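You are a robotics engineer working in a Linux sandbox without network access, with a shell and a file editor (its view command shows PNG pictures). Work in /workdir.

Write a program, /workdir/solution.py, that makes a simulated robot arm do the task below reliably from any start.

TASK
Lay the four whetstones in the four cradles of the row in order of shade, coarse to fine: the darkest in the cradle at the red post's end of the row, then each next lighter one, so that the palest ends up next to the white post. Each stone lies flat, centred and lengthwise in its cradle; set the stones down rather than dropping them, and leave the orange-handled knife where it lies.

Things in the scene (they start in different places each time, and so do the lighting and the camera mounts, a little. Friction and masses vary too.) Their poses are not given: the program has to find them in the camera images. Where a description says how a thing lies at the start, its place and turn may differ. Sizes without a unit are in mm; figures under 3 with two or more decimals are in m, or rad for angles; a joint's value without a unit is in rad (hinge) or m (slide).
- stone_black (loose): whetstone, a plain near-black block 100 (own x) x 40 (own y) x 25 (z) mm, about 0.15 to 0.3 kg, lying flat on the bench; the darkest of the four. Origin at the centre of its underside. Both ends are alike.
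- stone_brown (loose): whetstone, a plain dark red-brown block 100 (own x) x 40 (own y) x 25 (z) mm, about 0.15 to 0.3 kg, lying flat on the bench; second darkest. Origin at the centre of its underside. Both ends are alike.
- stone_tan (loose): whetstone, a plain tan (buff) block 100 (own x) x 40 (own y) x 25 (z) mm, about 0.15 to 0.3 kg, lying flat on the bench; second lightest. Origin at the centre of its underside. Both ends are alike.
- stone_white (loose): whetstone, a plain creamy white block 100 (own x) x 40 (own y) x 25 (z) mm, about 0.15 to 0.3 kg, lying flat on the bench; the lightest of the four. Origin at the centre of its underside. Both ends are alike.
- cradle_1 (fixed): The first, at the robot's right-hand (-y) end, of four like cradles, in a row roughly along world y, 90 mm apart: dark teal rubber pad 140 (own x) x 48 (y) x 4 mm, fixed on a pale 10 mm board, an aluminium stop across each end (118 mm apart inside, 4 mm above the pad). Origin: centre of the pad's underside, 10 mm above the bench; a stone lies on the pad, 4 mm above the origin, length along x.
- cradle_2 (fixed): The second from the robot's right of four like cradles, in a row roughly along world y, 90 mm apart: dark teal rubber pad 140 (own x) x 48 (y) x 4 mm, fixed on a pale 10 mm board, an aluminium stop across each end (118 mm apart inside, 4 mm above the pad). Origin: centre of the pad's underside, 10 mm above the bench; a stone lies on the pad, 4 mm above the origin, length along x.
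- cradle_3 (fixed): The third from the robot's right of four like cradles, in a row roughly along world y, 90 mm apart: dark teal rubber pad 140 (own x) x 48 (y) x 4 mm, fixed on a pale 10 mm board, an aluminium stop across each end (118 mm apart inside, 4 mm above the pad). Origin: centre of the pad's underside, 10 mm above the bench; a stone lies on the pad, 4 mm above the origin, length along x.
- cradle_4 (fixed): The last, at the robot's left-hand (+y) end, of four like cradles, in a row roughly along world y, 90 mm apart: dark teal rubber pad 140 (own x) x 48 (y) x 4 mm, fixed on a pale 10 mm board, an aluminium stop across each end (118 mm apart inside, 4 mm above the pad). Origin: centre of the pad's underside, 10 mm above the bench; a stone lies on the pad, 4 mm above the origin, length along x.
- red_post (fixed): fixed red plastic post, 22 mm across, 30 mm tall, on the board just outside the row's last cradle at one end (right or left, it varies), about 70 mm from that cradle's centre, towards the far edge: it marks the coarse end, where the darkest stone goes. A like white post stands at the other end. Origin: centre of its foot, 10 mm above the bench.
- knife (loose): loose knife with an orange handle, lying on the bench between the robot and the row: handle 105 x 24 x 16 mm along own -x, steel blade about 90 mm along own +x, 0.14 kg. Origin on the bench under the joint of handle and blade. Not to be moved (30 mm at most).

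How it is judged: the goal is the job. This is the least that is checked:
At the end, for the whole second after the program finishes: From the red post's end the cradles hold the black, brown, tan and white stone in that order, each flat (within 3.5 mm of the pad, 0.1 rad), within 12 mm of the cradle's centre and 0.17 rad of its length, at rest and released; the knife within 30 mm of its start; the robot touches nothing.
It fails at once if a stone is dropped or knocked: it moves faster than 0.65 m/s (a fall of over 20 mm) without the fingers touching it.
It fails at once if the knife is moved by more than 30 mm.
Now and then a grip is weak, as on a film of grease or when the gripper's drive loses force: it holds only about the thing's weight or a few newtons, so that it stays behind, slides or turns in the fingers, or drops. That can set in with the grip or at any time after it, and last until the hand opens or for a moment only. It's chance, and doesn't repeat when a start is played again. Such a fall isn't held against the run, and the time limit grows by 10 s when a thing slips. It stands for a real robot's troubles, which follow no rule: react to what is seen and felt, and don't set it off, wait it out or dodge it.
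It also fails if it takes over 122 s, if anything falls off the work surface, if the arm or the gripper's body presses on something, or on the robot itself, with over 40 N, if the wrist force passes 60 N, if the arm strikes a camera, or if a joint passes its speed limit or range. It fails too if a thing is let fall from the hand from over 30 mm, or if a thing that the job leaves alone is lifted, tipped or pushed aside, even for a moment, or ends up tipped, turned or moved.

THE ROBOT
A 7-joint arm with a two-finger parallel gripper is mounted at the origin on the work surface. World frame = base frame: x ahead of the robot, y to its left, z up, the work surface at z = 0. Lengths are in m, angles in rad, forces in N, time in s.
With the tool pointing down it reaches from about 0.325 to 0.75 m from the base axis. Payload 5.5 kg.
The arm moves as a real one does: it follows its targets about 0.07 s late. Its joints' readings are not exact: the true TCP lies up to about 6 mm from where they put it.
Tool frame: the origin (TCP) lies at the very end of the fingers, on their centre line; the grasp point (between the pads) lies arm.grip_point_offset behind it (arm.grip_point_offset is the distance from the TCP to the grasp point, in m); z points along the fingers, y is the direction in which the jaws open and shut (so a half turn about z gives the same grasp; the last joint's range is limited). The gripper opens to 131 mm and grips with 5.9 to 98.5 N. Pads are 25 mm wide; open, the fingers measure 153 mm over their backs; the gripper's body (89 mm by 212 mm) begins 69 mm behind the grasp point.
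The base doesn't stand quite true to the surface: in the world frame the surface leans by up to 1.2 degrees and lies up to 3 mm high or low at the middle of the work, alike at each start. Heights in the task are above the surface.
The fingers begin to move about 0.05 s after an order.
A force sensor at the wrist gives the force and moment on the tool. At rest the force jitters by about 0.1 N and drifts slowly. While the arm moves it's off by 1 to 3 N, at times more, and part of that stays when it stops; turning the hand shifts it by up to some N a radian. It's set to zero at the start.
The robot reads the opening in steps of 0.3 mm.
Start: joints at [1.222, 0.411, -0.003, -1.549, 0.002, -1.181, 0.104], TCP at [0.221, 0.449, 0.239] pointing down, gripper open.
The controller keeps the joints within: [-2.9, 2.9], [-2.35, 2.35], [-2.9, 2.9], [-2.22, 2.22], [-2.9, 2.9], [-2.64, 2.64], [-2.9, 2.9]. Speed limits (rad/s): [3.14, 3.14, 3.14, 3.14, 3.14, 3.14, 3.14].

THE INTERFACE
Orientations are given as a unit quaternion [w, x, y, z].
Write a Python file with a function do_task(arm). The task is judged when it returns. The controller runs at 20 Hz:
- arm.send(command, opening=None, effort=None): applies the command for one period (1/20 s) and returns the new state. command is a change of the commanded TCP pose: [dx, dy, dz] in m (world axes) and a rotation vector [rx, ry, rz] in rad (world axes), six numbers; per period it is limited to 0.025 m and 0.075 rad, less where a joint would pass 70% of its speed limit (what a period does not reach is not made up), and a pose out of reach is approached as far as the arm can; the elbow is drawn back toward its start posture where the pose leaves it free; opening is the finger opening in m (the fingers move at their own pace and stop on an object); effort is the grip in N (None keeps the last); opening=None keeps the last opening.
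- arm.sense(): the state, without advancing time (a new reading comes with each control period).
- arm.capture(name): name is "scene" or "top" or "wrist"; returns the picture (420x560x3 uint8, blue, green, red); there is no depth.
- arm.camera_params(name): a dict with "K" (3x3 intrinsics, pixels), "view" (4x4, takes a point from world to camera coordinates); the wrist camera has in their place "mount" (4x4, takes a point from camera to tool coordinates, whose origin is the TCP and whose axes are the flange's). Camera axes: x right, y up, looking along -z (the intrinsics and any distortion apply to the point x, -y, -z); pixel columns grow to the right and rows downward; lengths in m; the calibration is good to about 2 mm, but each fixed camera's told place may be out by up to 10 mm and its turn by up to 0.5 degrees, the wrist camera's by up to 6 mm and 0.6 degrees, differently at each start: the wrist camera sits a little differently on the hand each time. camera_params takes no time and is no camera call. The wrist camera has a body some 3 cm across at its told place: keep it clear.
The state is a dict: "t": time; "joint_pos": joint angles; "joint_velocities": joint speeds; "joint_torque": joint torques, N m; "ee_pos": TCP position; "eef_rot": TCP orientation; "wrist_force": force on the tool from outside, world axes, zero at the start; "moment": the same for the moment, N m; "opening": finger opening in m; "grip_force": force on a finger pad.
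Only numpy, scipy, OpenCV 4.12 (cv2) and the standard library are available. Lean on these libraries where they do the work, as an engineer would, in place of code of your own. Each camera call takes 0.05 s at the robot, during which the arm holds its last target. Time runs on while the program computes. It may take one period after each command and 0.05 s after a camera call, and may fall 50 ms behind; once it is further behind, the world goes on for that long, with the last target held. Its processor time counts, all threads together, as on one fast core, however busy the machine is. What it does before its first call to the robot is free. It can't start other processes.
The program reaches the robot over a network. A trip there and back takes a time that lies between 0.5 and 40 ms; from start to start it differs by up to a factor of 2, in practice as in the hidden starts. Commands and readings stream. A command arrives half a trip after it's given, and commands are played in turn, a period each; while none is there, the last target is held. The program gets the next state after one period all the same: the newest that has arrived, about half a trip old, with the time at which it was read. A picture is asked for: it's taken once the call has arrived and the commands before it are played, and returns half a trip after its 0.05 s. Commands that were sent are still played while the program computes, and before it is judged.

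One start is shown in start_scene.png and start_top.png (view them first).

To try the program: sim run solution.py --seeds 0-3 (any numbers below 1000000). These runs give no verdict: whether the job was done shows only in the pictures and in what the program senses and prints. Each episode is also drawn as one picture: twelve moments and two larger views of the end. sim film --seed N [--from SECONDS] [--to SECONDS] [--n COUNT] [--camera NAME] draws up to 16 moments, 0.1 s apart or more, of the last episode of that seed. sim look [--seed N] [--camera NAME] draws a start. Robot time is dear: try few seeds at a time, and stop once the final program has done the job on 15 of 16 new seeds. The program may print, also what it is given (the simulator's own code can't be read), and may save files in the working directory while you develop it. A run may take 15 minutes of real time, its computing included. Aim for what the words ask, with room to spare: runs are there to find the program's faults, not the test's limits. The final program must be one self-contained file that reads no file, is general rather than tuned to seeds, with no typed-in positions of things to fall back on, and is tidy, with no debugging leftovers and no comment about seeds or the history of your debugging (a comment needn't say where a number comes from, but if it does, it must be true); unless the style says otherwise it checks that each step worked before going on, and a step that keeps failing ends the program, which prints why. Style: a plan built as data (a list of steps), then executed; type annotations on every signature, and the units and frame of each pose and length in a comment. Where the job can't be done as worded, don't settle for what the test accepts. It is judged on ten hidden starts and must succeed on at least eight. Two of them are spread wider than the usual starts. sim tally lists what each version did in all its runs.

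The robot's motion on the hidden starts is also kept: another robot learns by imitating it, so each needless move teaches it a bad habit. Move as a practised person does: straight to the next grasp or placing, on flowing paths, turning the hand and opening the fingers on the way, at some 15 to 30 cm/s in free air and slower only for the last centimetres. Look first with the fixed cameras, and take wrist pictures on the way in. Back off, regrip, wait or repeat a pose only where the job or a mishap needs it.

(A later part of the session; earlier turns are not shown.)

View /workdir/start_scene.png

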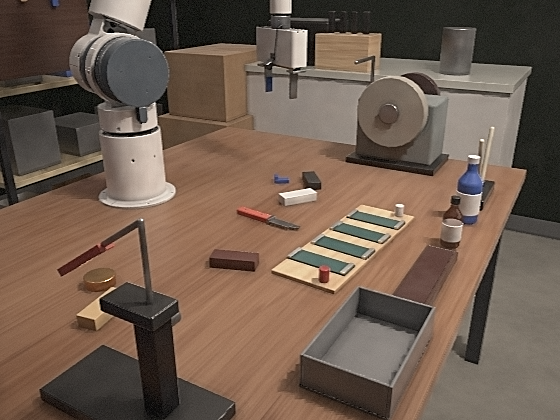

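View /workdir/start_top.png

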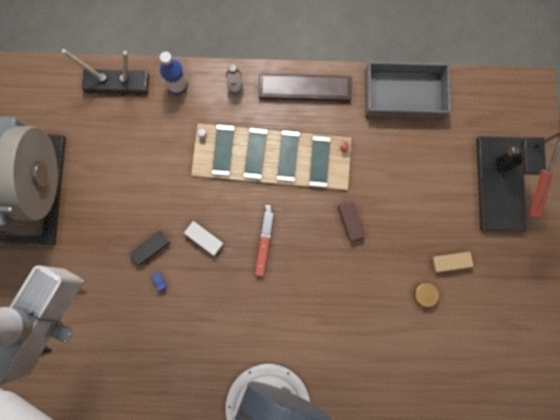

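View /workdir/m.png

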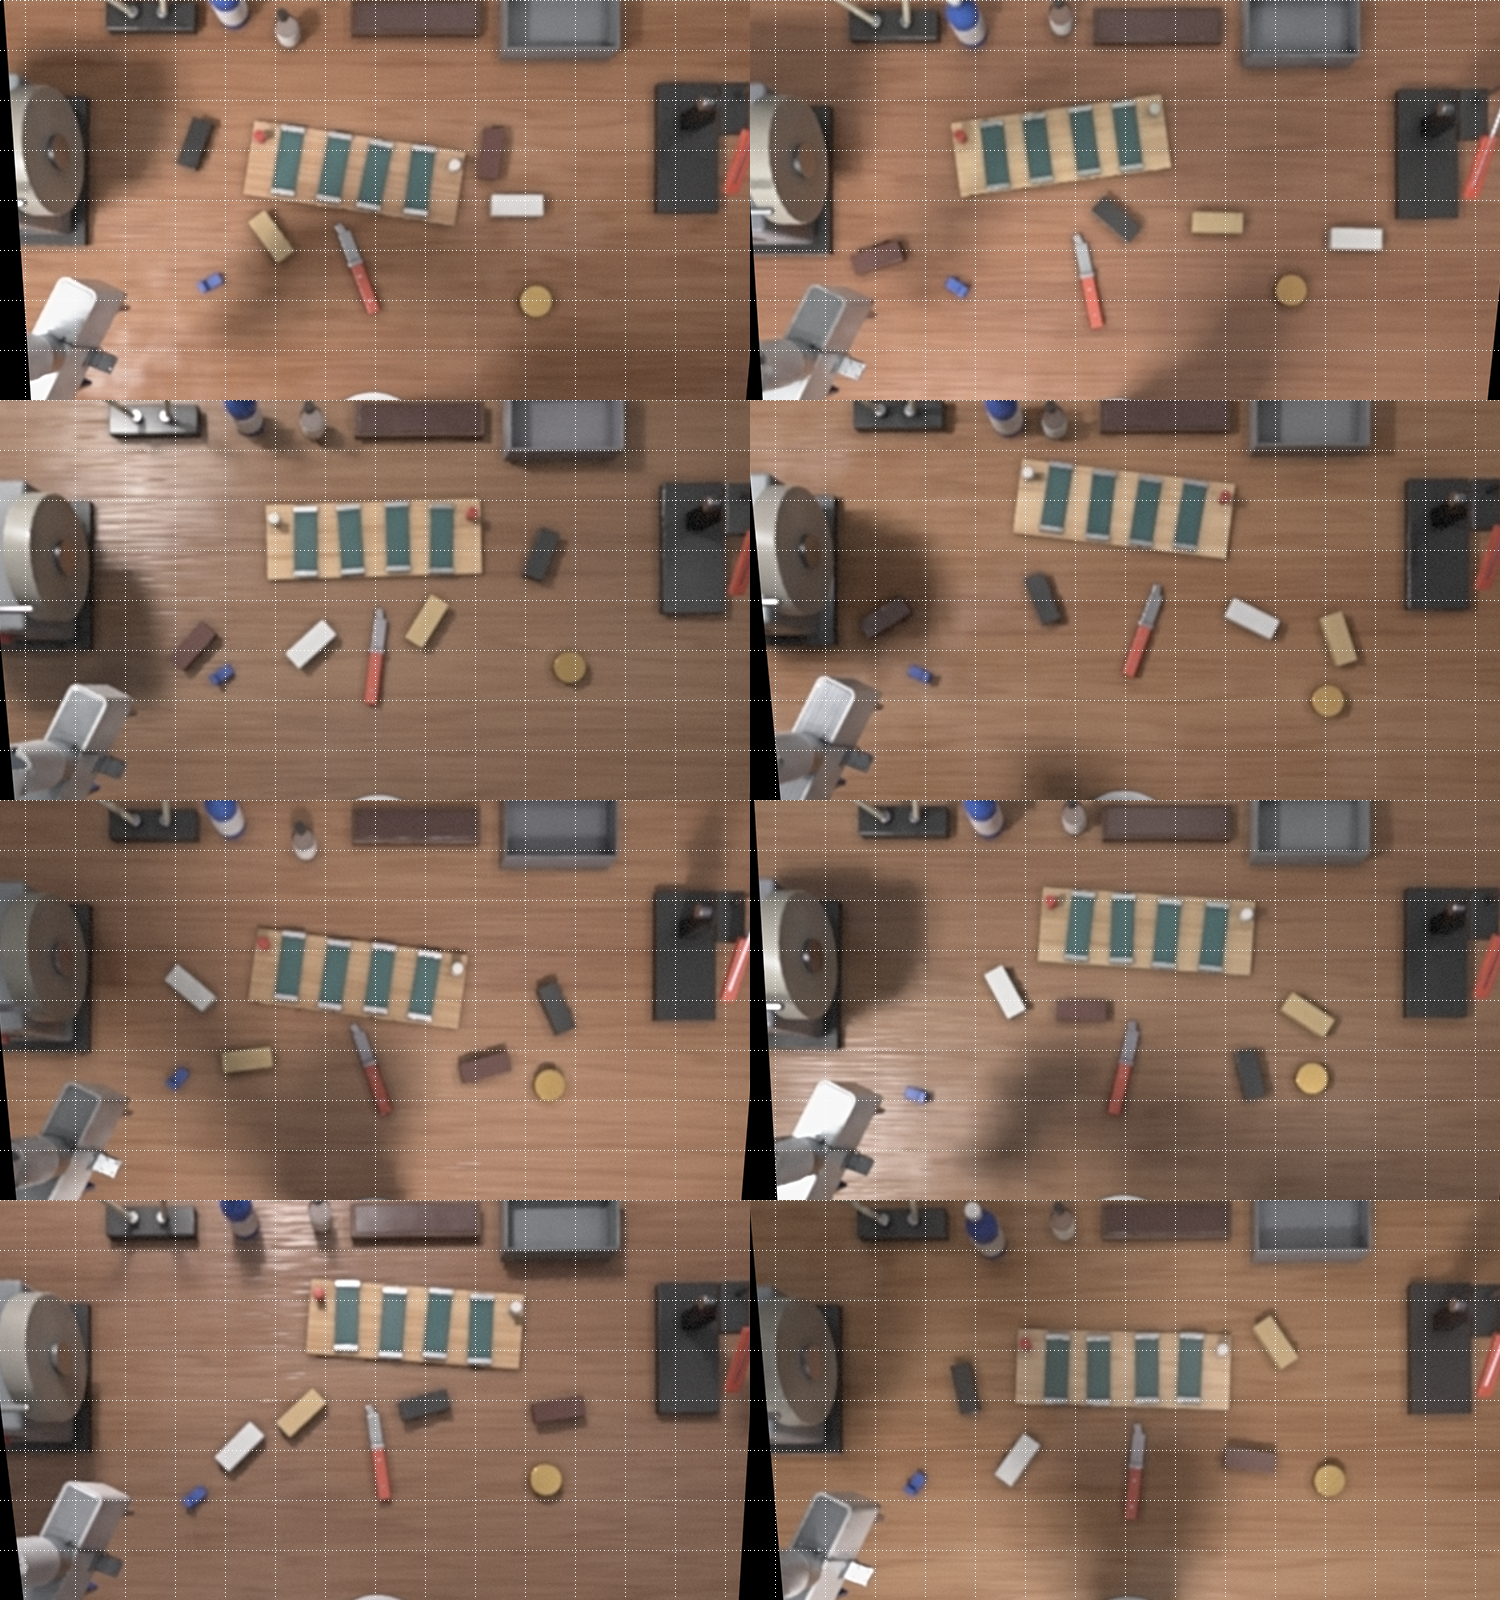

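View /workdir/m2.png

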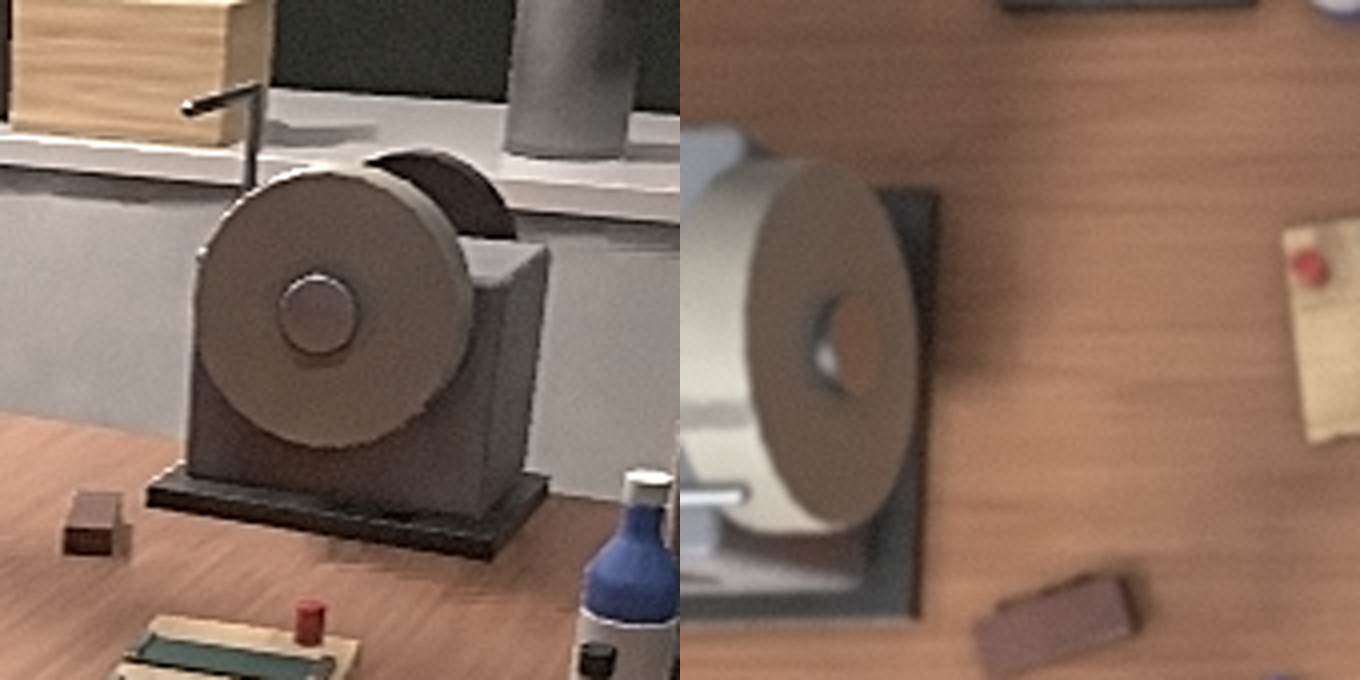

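```bash
cd /workdir; cat > t2.py <<'E'
import pickle,glob,numpy as np,cv2
Ds=[pickle.load(open(f,'rb')) for f in sorted(glob.glob('d/p_*'))]
D=Ds[1]
P=lambda p:p['K']@np.diag([1,-1,-1])@p['view'][:3]
def tri(s,t):
    X=cv2.triangulatePoints(P(D['scene_p']),P(D['top_p']),np.array(s,float),np.array(t,float)); X=X[:,0]/X[3]
    a=P(D['scene_p'])@X; b=P(D['top_p'])@X
    return X[:3].round(3),(a[:2]/a[2]-s).round(1),(b[:2]/b[2]-t).round(1)
f=lambda s,t:tri((300+s[0]/4-.4,30+s[1]/4-.4),((t[0]-680)/4-.4,100+t[1]/4-.4))
print('hub',f((318,315),(856,345)));print('rod',f((187,108),(745,495)));print('base',f((147,485),(918,618)),f((492,540),(935,192)))
print('wheel top',f((335,170),(748,345)),'bottom',f((333,447),(917,345)))
cv2.imwrite('m2.png',np.hstack([cv2.resize(D['scene'][190:420,20:250],None,fx=3,fy=3,interpolation=cv2.INTER_CUBIC),cv2.resize(D['top'][60:290,330:560],None,fx=3,fy=3,interpolation=cv2.INTER_CUBIC)]))
print('jig handle end',tri((65,268),(533,203)),'bottle',tri((462,150),(154,70)))
E
python3 t2.py; for s in $(seq 100 147); do sim look --seed $s --camera top; done >/dev/null; python3 -c "
import cv2,numpy as np
I=[cv2.imread(f'pics/look_{i}.png')[90:340] for i in range(11,59)]
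cv2.imwrite('m.png',np.vstack([np.hstack(I[i:i+3]) for i in range(0,24,3)]))
cv2.imwrite('m3.png',np.vstack([np.hstack(I[i:i+3]) for i in range(24,48,3)]))"
```

View /workdir/m.png

View /workdir/m3.png

```text
hub (array([0.546, 0.563, 0.181]), array([-0.4,  0.1]), array([-0.2, -0.5]))
rod (array([0.435, 0.544, 0.335]), array([-0.3,  0.1]), array([-0.2, -0.4]))
base (array([0.395, 0.591, 0.011]), array([-0.4,  0.1]), array([-0.3, -0.6])) (array([0.693, 0.595, 0.006]), array([-0.8,  0.3]), array([-0.4, -1. ]))
wheel top (array([0.536, 0.577, 0.287]), array([-3.7,  1.1]), array([-2.3, -6. ])) bottom (array([0.566, 0.572, 0.074]), array([ 0.3, -0.1]), array([0.2, 0.4]))
jig handle end (array([ 0.478, -0.606,  0.186]), array([2.5, 0.3]), array([1.3, 1.1])) bottle (array([0.849, 0.312, 0.156]), array([-1.3,  0.5]), array([-0.5, -1.5]))
```

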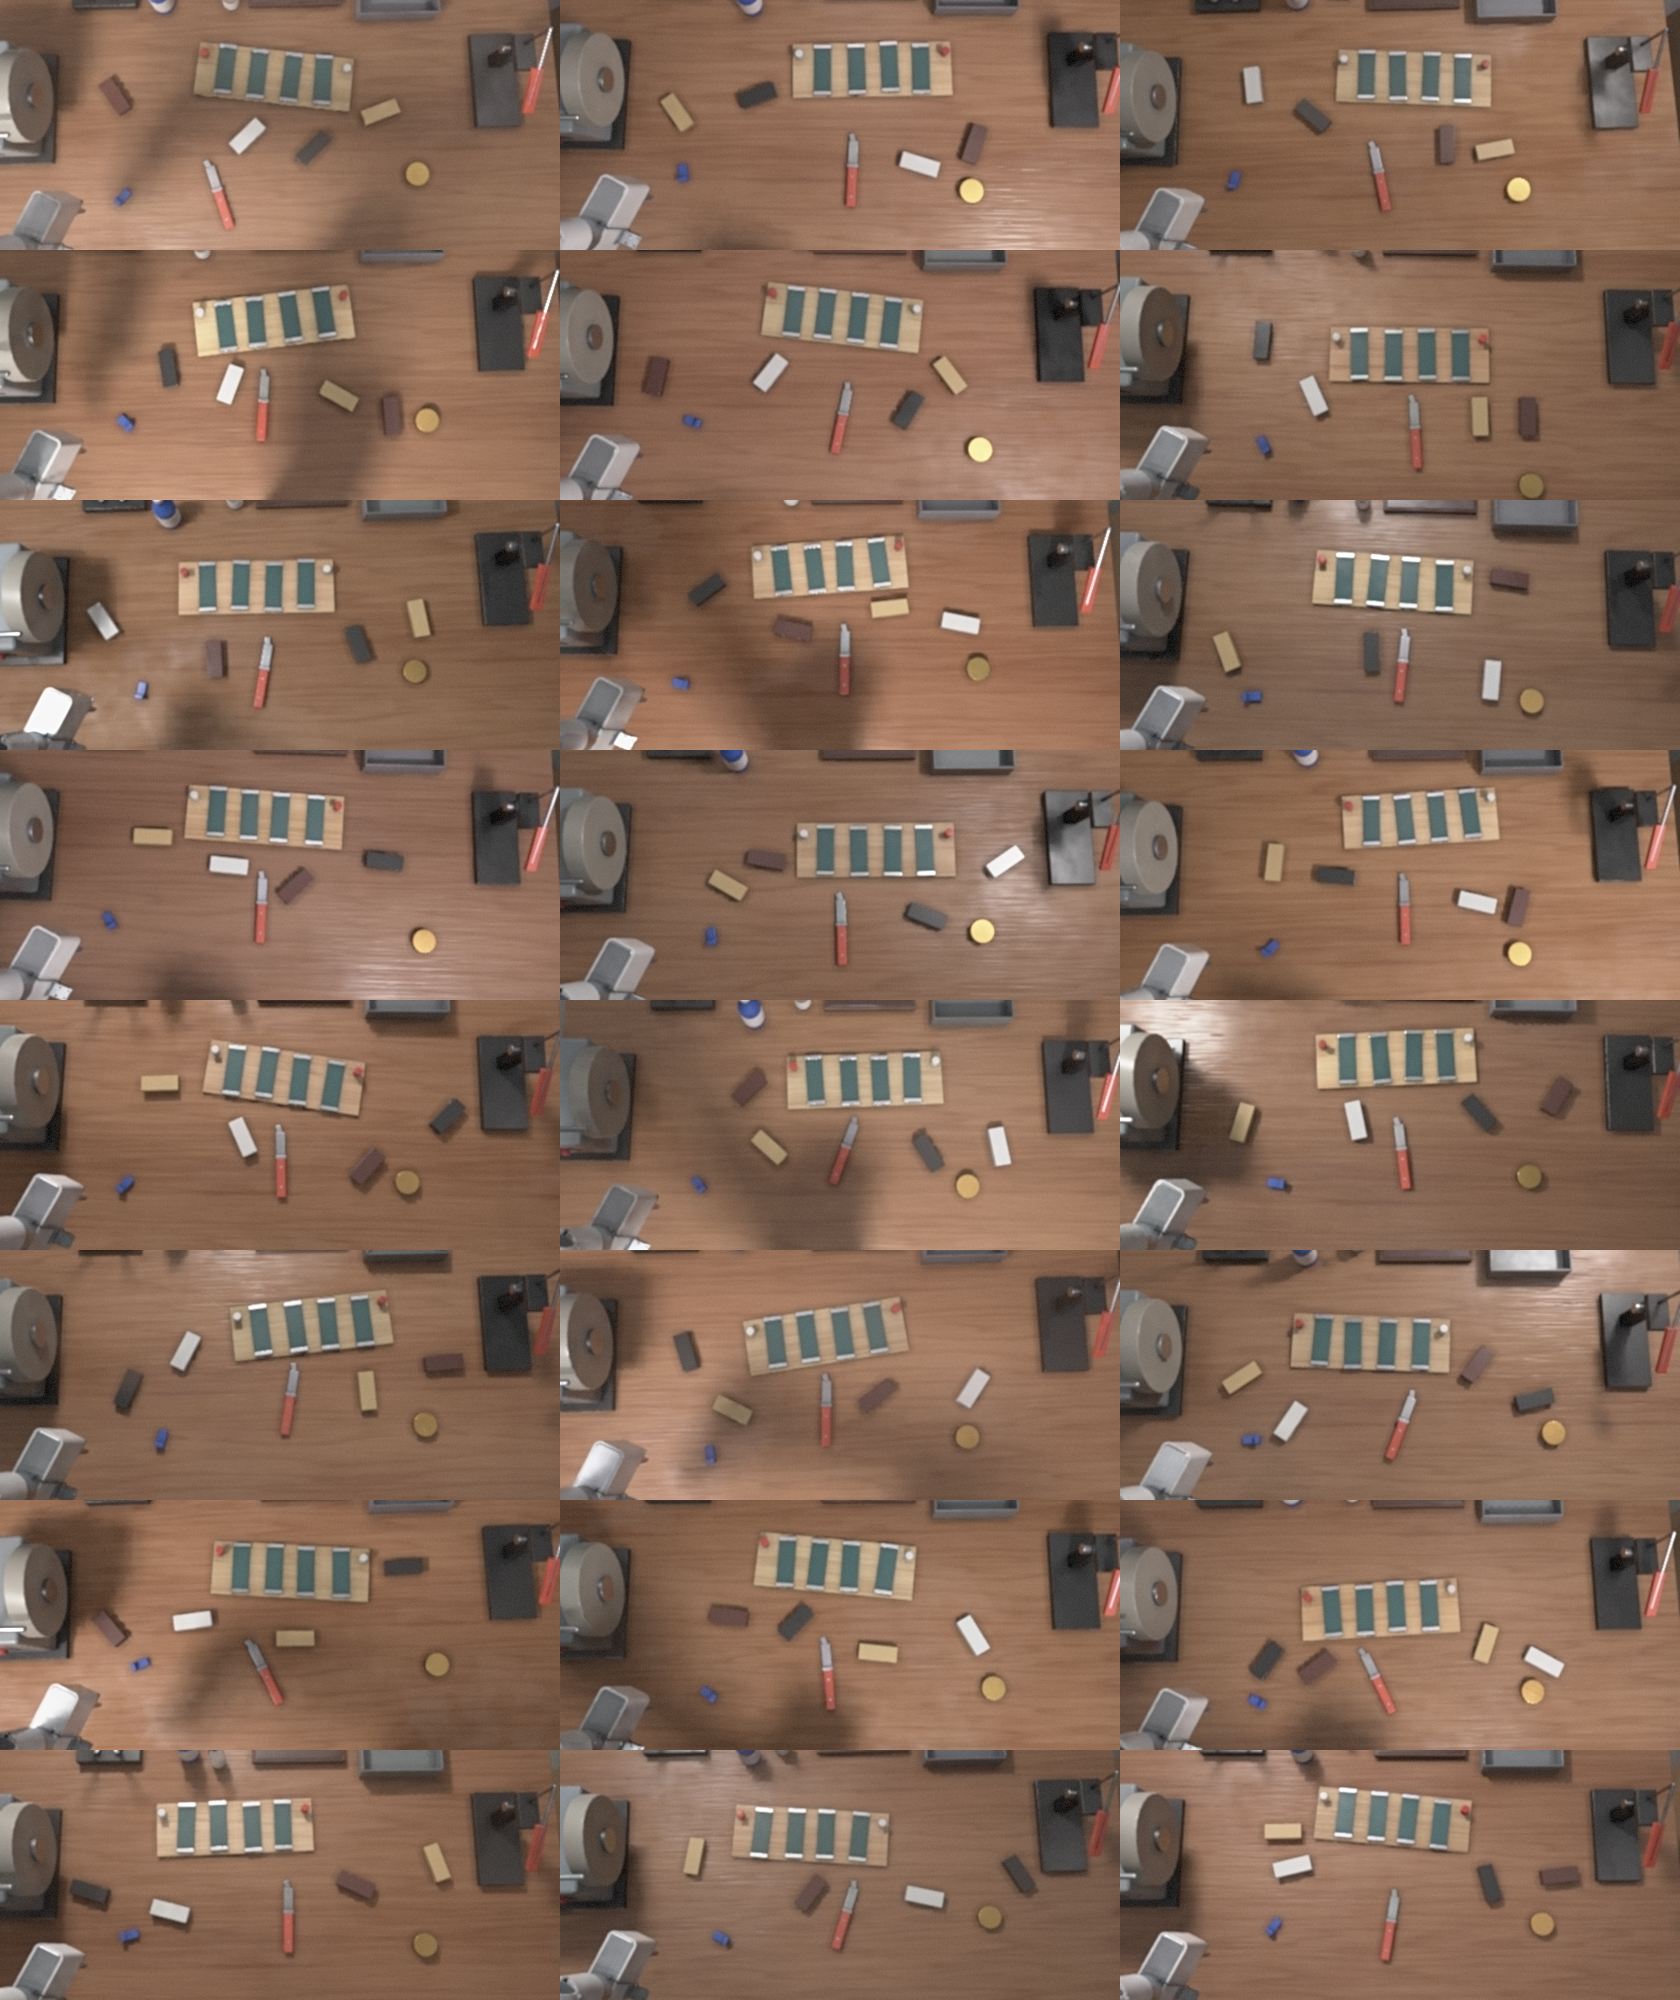

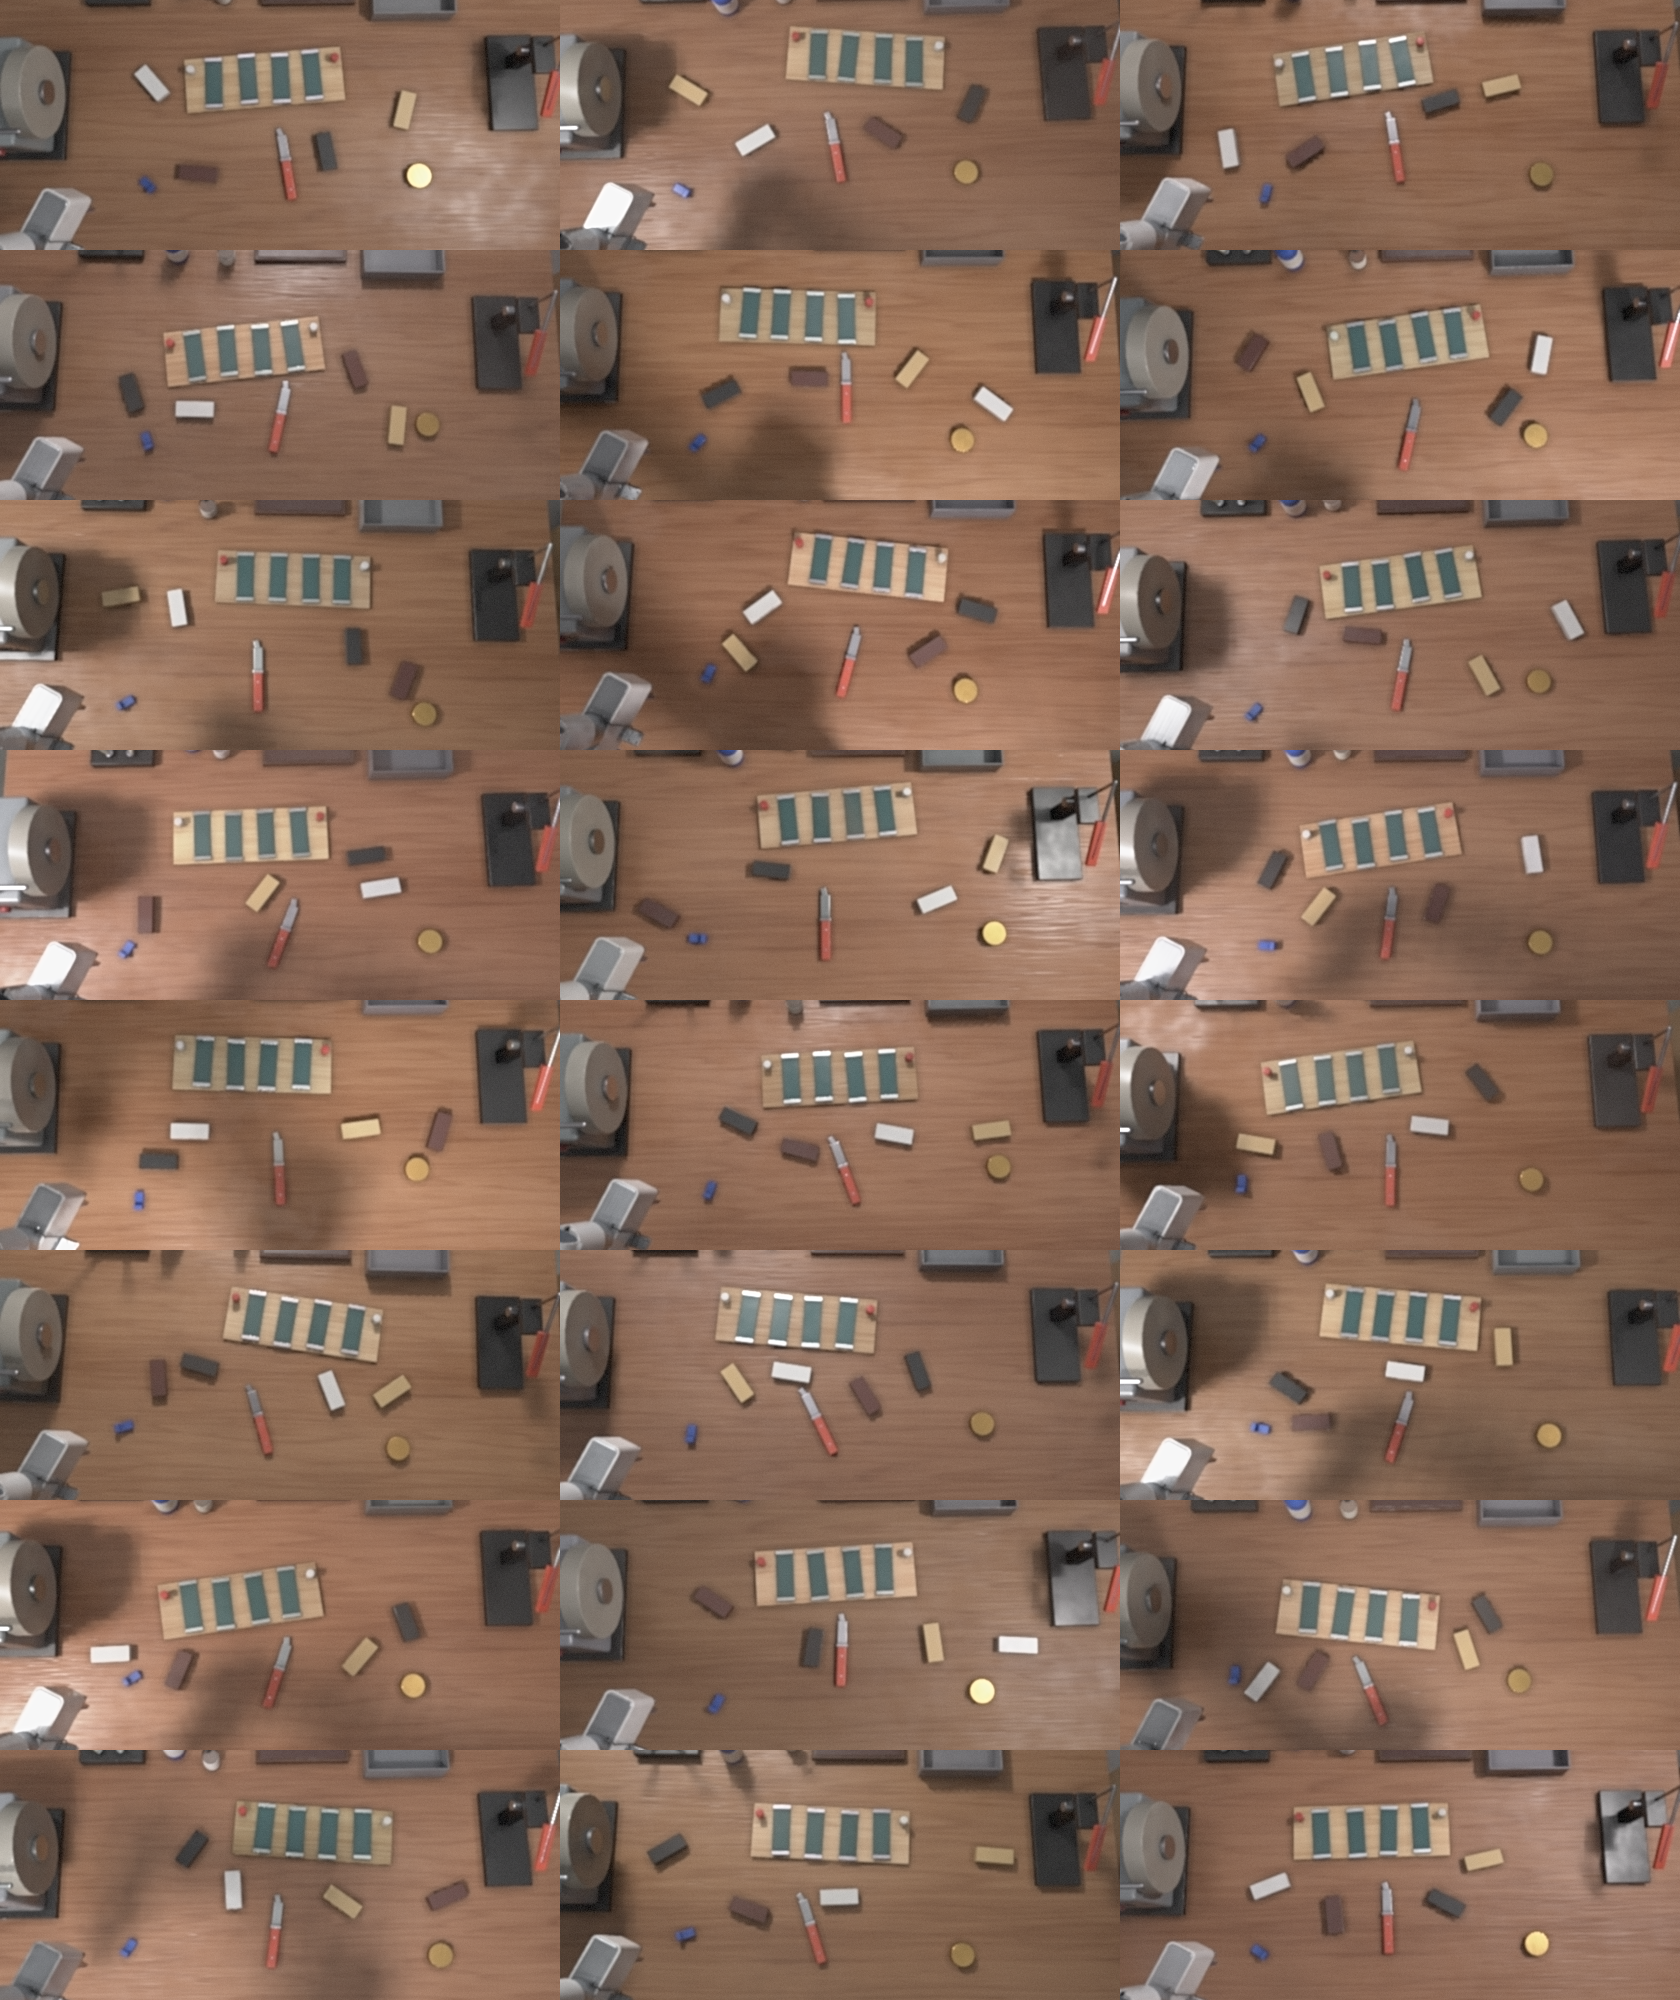

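```bash
cd /workdir; mkdir -p src; cat > src/a_base.py <<'E'
"""Lay four whetstones in a row of cradles, darkest at the red post, palest at the white one.

Conventions: lengths in m, angles in rad, forces in N, times in s. A pose is a 4x4 matrix
that takes points from a thing's own frame to the world (robot base) frame, unless its
comment names another frame. A stone's frame is at its centre, x along its length and z
along its thickness; a cradle's is at the centre of the pad's top face, x along its length.
"""
from __future__ import annotations

import itertools
from dataclasses import dataclass, field
from typing import Any, Callable

import cv2
import numpy as np
from scipy.optimize import least_squares, linear_sum_assignment
from scipy.spatial.transform import Rotation, Slerp

Array = np.ndarray

# The things (m, own frames).
SHADES = ("black", "brown", "tan", "white")  # coarse to fine
STONE_HALF = np.array([0.050, 0.020, 0.0125])
PAD_HALF = np.array([0.059, 0.024])  # the part of a pad that shows between its stops
PAD_THICKNESS = 0.004
STOP_HEIGHT = 0.004  # above the pad
PAD_LEVEL = 0.014  # top of a pad above the bench
POST_DISTANCE = 0.070  # from the centre of the last cradle
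CRADLE_PITCH = 0.090

# The robot (m; points in the tool frame).
PERIOD = 0.05  # s
REACH = (0.33, 0.75)  # from the base axis, tool pointing down
MAX_OPENING = 0.131
FINGER_HALF_WIDTH = 0.0125
FINGER_THICKNESS = 0.011
BODY_HALF = np.array([0.0445, 0.106])
BODY_START = 0.080  # from the TCP back to the gripper's body


class Failure(Exception):
    """A step did not work; the message says why."""


# ---------------------------------------------------------------- geometry

def make_pose(position: Any = (0, 0, 0), turn: Any = (0, 0, 0)) -> Array:
    """Pose from a position (m) and a rotation vector (rad), both in the parent frame."""
    pose = np.eye(4)
    pose[:3, :3] = cv2.Rodrigues(np.array(turn, float))[0]
    pose[:3, 3] = position
    return pose


def transform(pose: Array, points: Array) -> Array:
    """Points (..., 3; m) taken from the pose's own frame to its parent frame."""
    return points @ pose[:3, :3].T + pose[:3, 3]


def displaced(pose: Array, change: Array) -> Array:
    """The pose shifted (m) and turned about its origin (rad) by six numbers, parent axes."""
    result = make_pose(pose[:3, 3] + change[:3], change[3:])
    result[:3, :3] = result[:3, :3] @ pose[:3, :3]
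    return result


def difference(to: Array, start: Array) -> Array:
    """The six numbers (m, rad; parent axes) that displace `start` onto `to`."""
    turn = Rotation.from_matrix(to[:3, :3] @ start[:3, :3].T).as_rotvec()
    return np.r_[to[:3, 3] - start[:3, 3], turn]


def heading(pose: Array) -> float:
    """Angle (rad) of the pose's x axis about the parent's z axis."""
    return float(np.arctan2(pose[1, 0], pose[0, 0]))


def wrap(angle: float) -> float:
    """The angle (rad) brought into [-pi, pi)."""
    return (angle + np.pi) % (2 * np.pi) - np.pi


def smoothstep(share: Any) -> Any:
    """Rises smoothly from 0 to 1 as the share goes from 0 to 1."""
    share = np.clip(share, 0.0, 1.0)
    return share * share * (3 - 2 * share)


def box_corners(low: Any, high: Any) -> Array:
    """The eight corners (m) of the axis-aligned box between two opposite corners."""
    return np.array(list(itertools.product(*zip(low, high))))

E
cat > src/b_survey.py <<'E'

# ---------------------------------------------------------------- pictures

@dataclass
class View:
    """A picture and where it was taken from."""
    colour: Array  # per pixel: log brightness, redness, yellowness
    intrinsics: Array  # 3x3, pixels
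    camera: Array  # camera pose; x right, y up, looking along -z
    clear: Array  # per pixel: 1 where the hand does not hide the scene, else 0

    def projection(self) -> Array:
        """3x4 matrix from world points (m) to homogeneous pixels."""
        return self.intrinsics @ np.diag([1.0, -1.0, -1.0]) @ np.linalg.inv(self.camera)[:3]

    def pixels(self, points: Array) -> Array:
        """Pixel (column, row) of world points (..., 3; m)."""
        matrix = self.projection()
        seen = points @ matrix[:, :3].T + matrix[:, 3]
        return seen[..., :2] / seen[..., 2:]

    def hide(self, corners: Array) -> None:
        """Mark the convex body with these corners (m, world) as hiding the scene."""
        hull = cv2.convexHull(self.pixels(corners).round().astype(np.int32))
        cv2.fillConvexPoly(self.clear, hull, 0.0)


def make_view(picture: Array, intrinsics: Array, camera: Array) -> View:
    """View of a BGR picture, in log colours, which keep their hue in shadow."""
    logs = cv2.log(picture.astype(np.float32) + 16.0)
    mix = np.array([[1 / 3, 1 / 3, 1 / 3], [0, -2, 2], [-2, 2, 0]], np.float32)
    clear = np.zeros(picture.shape[:2], np.float32)
    clear[2:-2, 2:-2] = 1.0
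    return View(cv2.transform(logs, mix), intrinsics, camera, clear)


def sample(image: Array, pixels: Array) -> Array:
    """The image interpolated at pixels (..., 2); zero outside it."""
    grid = pixels.reshape(pixels.shape[0], -1, 2).astype(np.float32)
    values = cv2.remap(image, grid, None, cv2.INTER_LINEAR)
    return values.reshape(pixels.shape[:-1] + image.shape[2:])


@dataclass
class Chart:
    """A square grid on a level plane; columns run along its frame's x, rows along its y."""
    frame: Array  # pose of the grid's centre
    cell: float  # m
    size: int  # cells along a side

    def to_world(self) -> Array:
        """4x3 matrix from (column, row, 1) to homogeneous world points (m)."""
        corner = -self.cell * (self.size - 1) / 2
        return self.frame @ np.array([[self.cell, 0, corner], [0, self.cell, corner], [0, 0, 0], [0, 0, 1]])

    def point(self, column: float, row: float) -> Array:
        """World position (m) of a cell."""
        return (self.to_world() @ [column, row, 1])[:3]

    def cells(self, points: Array) -> Array:
        """(column, row) under world points (..., 3; m)."""
        return transform(np.linalg.inv(self.frame), points)[..., :2] / self.cell + (self.size - 1) / 2

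    def draw(self, view: View, image: Array) -> Array:
        """One of the view's images as seen from straight above the plane."""
        return cv2.warpPerspective(image, view.projection() @ self.to_world(), (self.size, self.size),
                                   flags=cv2.INTER_LINEAR | cv2.WARP_INVERSE_MAP, borderMode=cv2.BORDER_REPLICATE)


def work_chart(height: float, cell: float) -> Chart:
    """Chart of everything the arm reaches ahead of its base, at a world height (m)."""
    return Chart(make_pose((REACH[1] * 2 / 3, 0, height)), cell, int(1.9 * REACH[1] / cell))


# ---------------------------------------------------------------- finding things

# Typical log brightness (less the picture's median), redness and yellowness of each shade.
SHADE_COLOURS = np.array([[-0.45, 0.07, 0.03], [-0.22, 0.45, 0.05], [0.28, 0.26, 0.60], [0.55, 0.05, 0.05]])
SHADE_SPREAD = np.array([0.22, 0.10, 0.12])


def shade_misfit(view: View, stone: Array) -> Array:
    """For each shade, how many spreads the colour at a stone's pose lies from it."""
    patch = box_corners((-0.03, -0.006, 0.0), (0.03, 0.006, 0.006))
    colour = np.median(sample(view.colour, view.pixels(transform(stone, patch))), axis=0)
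    colour[0] -= np.median(view.colour[:300:6, ::6, 0])
    return np.linalg.norm((colour - SHADE_COLOURS) / SHADE_SPREAD, axis=1)


def oblong_scores(colour: Array, half: tuple[int, int]) -> Array:
    """How well an even oblong of these half sizes (columns, rows) stands out at each cell."""
    sides = []
    for axis in (0, 1):
        slope = cv2.Sobel(colour, cv2.CV_32F, 1 - axis, axis, scale=0.25)
        along = 2 * half[1 - axis] - 1
        slope = cv2.blur(slope, (along, 1) if axis else (1, along))
        strength = cv2.sqrt(cv2.transform(slope * slope, np.ones((1, 3))))
        sides += [np.roll(strength, sign * half[axis], axis=1 - axis) for sign in (-1, 1)]
    inner = (2 * half[0] - 3, 2 * half[1] - 3)
    mean = cv2.blur(colour, inner)
    variance = cv2.transform(cv2.blur(colour * colour, inner) - mean * mean, np.ones((1, 3)))
    outline = cv2.sqrt(cv2.sqrt(sides[0] * sides[1] * sides[2] * sides[3]))
    return outline - cv2.sqrt(np.maximum(variance, 0))


def find_oblongs(view: View, area: Chart, half_width: float) -> list[tuple[float, Array]]:
    """(score, pose) of the stone-sized top faces in the chart's plane, the best first."""
    half = (round(STONE_HALF[0] / area.cell), round(half_width / area.cell))
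    found = []
    for angle in np.arange(0, np.pi / 2 - 1e-6, np.pi / 18):
        chart = Chart(area.frame @ make_pose(turn=(0, 0, angle)), area.cell, area.size)
        colour = chart.draw(view, view.colour)
        for sizes, yaw in ((half, angle), (half[::-1], angle + np.pi / 2)):
            scores = oblong_scores(colour, sizes)
            peaks = (scores >= cv2.dilate(scores, np.ones((7, 7)))) & (scores > 0.04)
            found += [(float(scores[row, column]), chart.point(column, row), yaw)
                      for row, column in zip(*np.nonzero(peaks))]
    kept: list[tuple[float, Array]] = []
    for score, point, yaw in sorted(found, key=lambda item: -item[0]):
        reachable = REACH[0] - 0.05 < np.hypot(*point[:2]) < REACH[1] + 0.03
        if reachable and all(np.linalg.norm(point - other[:3, 3]) > 0.035 for _, other in kept):
            kept.append((score, make_pose(point, (0, 0, yaw))))
    return kept


def find_stones(view: View) -> dict[str, Array]:
    """Rough pose of each stone lying on the bench, from the overhead view."""
    oblongs = find_oblongs(view, work_chart(2 * STONE_HALF[2], 0.004), STONE_HALF[1])[:16]
    if len(oblongs) < len(SHADES):
        raise Failure("fewer than four stones are in sight")
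    poses = [face @ make_pose((0, 0, -STONE_HALF[2])) for _, face in oblongs]
    misfit = np.array([shade_misfit(view, pose) for pose in poses])
    cost = misfit - 3 * np.log([[score] for score, _ in oblongs])
    stones = {}
    for index, shade in zip(*linear_sum_assignment(cost)):
        if misfit[index, shade] > 4.5:
            raise Failure(f"nothing in sight looks like the {SHADES[shade]} stone")
        stones[SHADES[shade]] = poses[index]
    return stones


def find_cradles(view: View) -> list[Array]:
    """Rough poses of the cradles, from the red post's end, from the overhead view."""
    chart = work_chart(PAD_LEVEL, 0.002)
    redness = cv2.GaussianBlur(chart.draw(view, view.colour[..., 1].copy()), (0, 0), 1.5)
    pads = []
    for outline in cv2.findContours((redness < -0.15).astype(np.uint8), cv2.RETR_EXTERNAL, cv2.CHAIN_APPROX_SIMPLE)[0]:
        centre, sides, degrees = cv2.minAreaRect(outline)
        if np.abs(np.sort(sides)[::-1] * chart.cell - 2 * PAD_HALF).max() < 0.025:
            yaw = np.radians(degrees) + (np.pi / 2 if sides[0] < sides[1] else 0)
            pads.append(make_pose(chart.point(*centre), (0, 0, wrap(2 * yaw) / 2)))
    pads.sort(key=lambda pad: pad[1, 3])
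    gaps = [np.linalg.norm(a[:3, 3] - b[:3, 3]) for a, b in zip(pads, pads[1:])]
    if len(pads) != len(SHADES) or np.abs(np.array(gaps) - CRADLE_PITCH).max() > 0.025:
        raise Failure(f"no row of four cradles is in sight ({len(pads)} pads seen)")
    posts = []
    for pad, side in ((pads[0], -1), (pads[-1], 1)):
        around = [(x, side * y, 0.02) for x in np.arange(0, 1, 0.05) * POST_DISTANCE
                  for y in np.arange(0.5, 1.2, 0.05) * POST_DISTANCE]
        colours = sample(view.colour, view.pixels(transform(pad, np.array(around))))
        posts.append(np.sort(colours[:, 1])[-8:].mean())
    if abs(posts[0] - posts[1]) < 0.15:
        raise Failure("cannot tell the red post from the white one")
    return pads if posts[0] > posts[1] else pads[::-1]

E
cat > t3.py <<'E'
import pickle,glob,time,sys
exec(open('src/a_base.py').read()+open('src/b_survey.py').read())
np.set_printoptions(precision=2,suppress=True,linewidth=200)
cv2.setNumThreads(1)
Ds=[pickle.load(open(f,'rb')) for f in sorted(glob.glob('d/p_*'))]
S=[(D['top'],D['top_p']) for D in Ds]+[(cv2.imread(f'pics/look_{i}.png'),Ds[9]['top_p']) for i in range(11,59)]
out=[];C={s:[] for s in SHADES}
for k,(im,p) in enumerate(S):
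    v=make_view(im,p['K'],np.linalg.inv(p['view'])); t=time.time()
    try:
        st=find_stones(v); cr=find_cradles(v)
    except Failure as e: print(k,e); continue
    t=time.time()-t
    ob=find_oblongs(v, work_chart(.025, 0.004), .02)
    sc=[(round(s,2),round(float(shade_misfit(v,o@make_pose((0,0,-.0125))).min()),1)) for s,o in ob if all(np.linalg.norm(o[:2,3]-q[:2,3])>.01 for q in st.values()) and shade_misfit(v,o).min()<4.5][:2]
    print(k,round(t,2),np.array([shade_misfit(v,st[s])[i] for i,s in enumerate(SHADES)]),np.array([[a for a,o in ob if np.linalg.norm(o[:2,3]-st[s][:2,3])<.01][0] for s in SHADES]),sc)
    im=im.copy()
    for s,q in st.items():
        c=sample(v.colour,v.pixels(q[None,:3,3]))[0]; c[0]-=np.median(v.colour[:300:6,::6,0]); C[s].append(c)
        cv2.putText(im,s,tuple(v.pixels(q[:3,3]).astype(int)),0,.4,(0,255,0))
    for i,q in enumerate(cr): cv2.putText(im,str(i),tuple(v.pixels(q[:3,3]).astype(int)),0,.4,(0,255,255))
    out.append(im[110:310,60:480])
for s in C: print(s,np.mean(C[s],0),np.std(C[s],0),np.min(C[s],0),np.max(C[s],0))
cv2.imwrite('m.png',np.vstack([np.hstack(out[i:i+4]) for i in range(0,40,4)]))
E
python3 t3.py
```

```text
0 0.09 [0.89 0.81 1.24 0.59] [0.35 0.14 0.3  0.49] [(0.17, 2.4), (0.17, 2.3)]
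1 0.1 [1.21 1.09 1.32 0.51] [0.29 0.19 0.39 0.51] [(0.21, 2.0), (0.18, 1.6)]
2 0.09 [0.55 0.47 1.07 0.67] [0.26 0.17 0.43 0.54] [(0.23, 2.0), (0.22, 1.8)]
3 0.09 [1.05 2.09 1.05 0.5 ] [0.3  0.31 0.36 0.5 ] [(0.24, 2.0), (0.17, 2.0)]
4 0.09 [1.54 1.05 1.16 0.56] [0.29 0.18 0.33 0.51] [(0.25, 2.1), (0.23, 2.0)]
5 0.09 [0.81 0.63 1.06 1.01] [0.24 0.16 0.35 0.6 ] [(0.23, 1.3), (0.2, 1.9)]
6 0.09 [0.7  0.58 1.38 0.5 ] [0.26 0.18 0.42 0.56] [(0.19, 2.1), (0.19, 2.1)]
7 0.09 [0.89 1.55 1.55 0.53] [0.26 0.2  0.34 0.48] [(0.2, 2.7), (0.19, 1.3)]
8 0.09 [1.32 4.45 0.9  0.81] [0.26 0.22 0.41 0.59] [(0.25, 0.6), (0.2, 2.5)]
9 0.09 [0.46 0.95 1.05 0.28] [0.25 0.22 0.37 0.57] [(0.2, 1.3), (0.16, 2.3)]
10 0.09 [1.38 1.52 1.26 0.45] [0.17 0.17 0.35 0.47] [(0.16, 1.8), (0.15, 3.6)]
11 0.09 [0.28 0.72 0.99 0.58] [0.29 0.2  0.29 0.43] [(0.2, 2.3), (0.18, 2.2)]
12 0.1 [1.16 1.31 2.05 0.27] [0.28 0.2  0.5  0.49] [(0.19, 4.1), (0.18, 3.6)]
13 0.09 [1.28 0.67 1.26 1.11] [0.3  0.16 0.38 0.42] [(0.22, 0.8), (0.21, 2.0)]
14 0.09 [0.9  1.36 1.53 0.37] [0.28 0.15 0.35 0.5 ] [(0.25, 2.2), (0.17, 2.1)]
15 0.1 [1.91 0.6  1.05 0.35] [0.23 0.16 0.34 0.45] [(0.23, 2.3), (0.22, 2.2)]
16 0.11 [1.14 1.59 1.04 0.53] [0.3  0.17 0.37 0.51] [(0.24, 1.5), (0.2, 2.4)]
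17 0.09 [0.51 0.83 1.9  1.2 ] [0.29 0.15 0.43 0.54] [(0.21, 2.4), (0.2, 0.8)]
18 0.1 [1.17 0.26 1.1  0.59] [0.2  0.15 0.38 0.47] [(0.21, 2.4), (0.19, 2.1)]
19 0.11 [1.16 0.79 1.16 0.79] [0.28 0.14 0.36 0.5 ] [(0.22, 0.7), (0.21, 2.0)]
20 0.1 [2.07 0.43 1.15 1.32] [0.26 0.18 0.38 0.4 ] [(0.19, 0.5), (0.18, 2.4)]
21 no row of four cradles is in sight (7 pads seen)
22 0.1 [0.54 0.54 1.36 0.41] [0.29 0.17 0.41 0.53] [(0.28, 2.4), (0.26, 2.4)]
23 nothing in sight looks like the brown stone
24 nothing in sight looks like the brown stone
25 0.09 [1.05 0.61 0.97 0.37] [0.13 0.16 0.31 0.43] [(0.25, 1.9), (0.22, 2.0)]
26 0.09 [1.13 3.88 1.92 0.4 ] [0.24 0.15 0.19 0.31] [(0.16, 1.1), (0.15, 4.2)]
27 0.09 [1.38 1.18 1.06 0.36] [0.29 0.14 0.35 0.47] [(0.24, 2.2), (0.19, 2.1)]
28 0.09 [0.53 1.05 1.02 0.96] [0.26 0.22 0.38 0.55] [(0.22, 1.5), (0.2, 1.9)]
29 0.09 [1.17 0.85 1.46 1.11] [0.29 0.17 0.36 0.39] [(0.22, 2.1), (0.22, 1.9)]
30 0.09 [0.45 0.82 1.31 0.73] [0.28 0.15 0.41 0.53] [(0.23, 1.8), (0.21, 1.8)]
31 0.1 [0.36 0.9  0.88 0.19] [0.27 0.14 0.33 0.58] [(0.25, 2.6), (0.22, 2.5)]
32 0.09 [0.73 0.66 1.62 0.29] [0.22 0.12 0.37 0.45] [(0.16, 3.8), (0.16, 3.2)]
33 0.1 [0.67 0.35 1.93 0.73] [0.28 0.15 0.46 0.55] [(0.19, 2.1), (0.18, 4.3)]
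34 no row of four cradles is in sight (5 pads seen)
35 0.1 [1.82 3.1  1.52 0.9 ] [0.19 0.18 0.42 0.51] [(0.24, 1.5), (0.18, 4.1)]
36 0.1 [0.99 0.34 1.42 0.29] [0.29 0.19 0.4  0.56] [(0.19, 2.5), (0.18, 2.1)]
37 0.09 [0.38 0.67 1.18 0.33] [0.24 0.15 0.35 0.49] [(0.17, 2.4), (0.17, 3.9)]
38 0.1 [0.7  0.72 1.37 0.85] [0.3  0.18 0.44 0.56] [(0.17, 4.1), (0.17, 2.0)]
39 0.11 [1.36 1.17 1.04 0.93] [0.32 0.16 0.47 0.42] [(0.23, 0.8), (0.22, 2.2)]
40 0.09 [0.67 0.83 1.69 0.88] [0.28 0.14 0.33 0.62] [(0.18, 2.4), (0.16, 2.3)]
41 0.1 [1.36 1.17 1.01 0.66] [0.3  0.21 0.5  0.52] [(0.21, 2.5), (0.21, 2.5)]
42 0.1 [2.36 0.66 1.18 0.32] [0.25 0.13 0.33 0.39] [(0.23, 2.1), (0.17, 2.1)]
43 0.09 [0.69 1.22 1.45 0.65] [0.23 0.16 0.45 0.42] [(0.21, 2.3), (0.19, 2.1)]
44 no row of four cradles is in sight (3 pads seen)
45 0.09 [1.79 4.24 1.73 0.83] [0.25 0.21 0.36 0.39] [(0.21, 1.7), (0.18, 4.4)]
46 0.08 [1.1  1.07 1.82 0.5 ] [0.31 0.19 0.4  0.5 ] [(0.23, 0.9), (0.2, 2.2)]
47 0.09 [0.83 0.45 1.02 0.43] [0.31 0.17 0.35 0.56] [(0.18, 4.4), (0.18, 4.4)]
48 no row of four cradles is in sight (3 pads seen)
49 0.1 [0.57 0.9  0.86 0.28] [0.25 0.16 0.4  0.59] [(0.24, 2.1), (0.22, 2.1)]
50 0.1 [0.61 0.46 1.09 0.57] [0.26 0.15 0.31 0.47] [(0.18, 2.2), (0.17, 4.2)]
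51 nothing in sight looks like the brown stone
52 0.09 [0.87 0.84 1.08 0.74] [0.22 0.17 0.26 0.43] [(0.16, 1.6), (0.16, 4.3)]
53 0.09 [0.77 0.36 1.74 1.11] [0.21 0.16 0.32 0.33] [(0.21, 2.6), (0.16, 4.1)]
54 nothing in sight looks like the brown stone
55 0.1 [0.59 0.54 1.35 0.53] [0.26 0.14 0.29 0.43] [(0.2, 1.7), (0.16, 1.9)]
56 0.09 [1.23 0.61 0.83 0.43] [0.28 0.16 0.29 0.51] [(0.22, 2.5), (0.22, 2.4)]
57 0.1 [1.12 0.07 1.64 0.44] [0.27 0.15 0.35 0.54] [(0.22, 2.1), (0.19, 1.8)]
black [-0.26  0.05  0.01] [0.11 0.04 0.02] [-0.43  0.   -0.02] [0.06 0.16 0.08]
brown [-0.11  0.46  0.1 ] [0.19 0.08 0.07] [-0.44  0.15  0.03] [0.5  0.57 0.37]
tan [0.35 0.27 0.47] [0.12 0.02 0.03] [0.02 0.21 0.39] [0.59 0.31 0.51]
white [0.63 0.03 0.01] [0.08 0.01 0.01] [ 0.43  0.   -0.03] [0.81 0.07 0.04]
```

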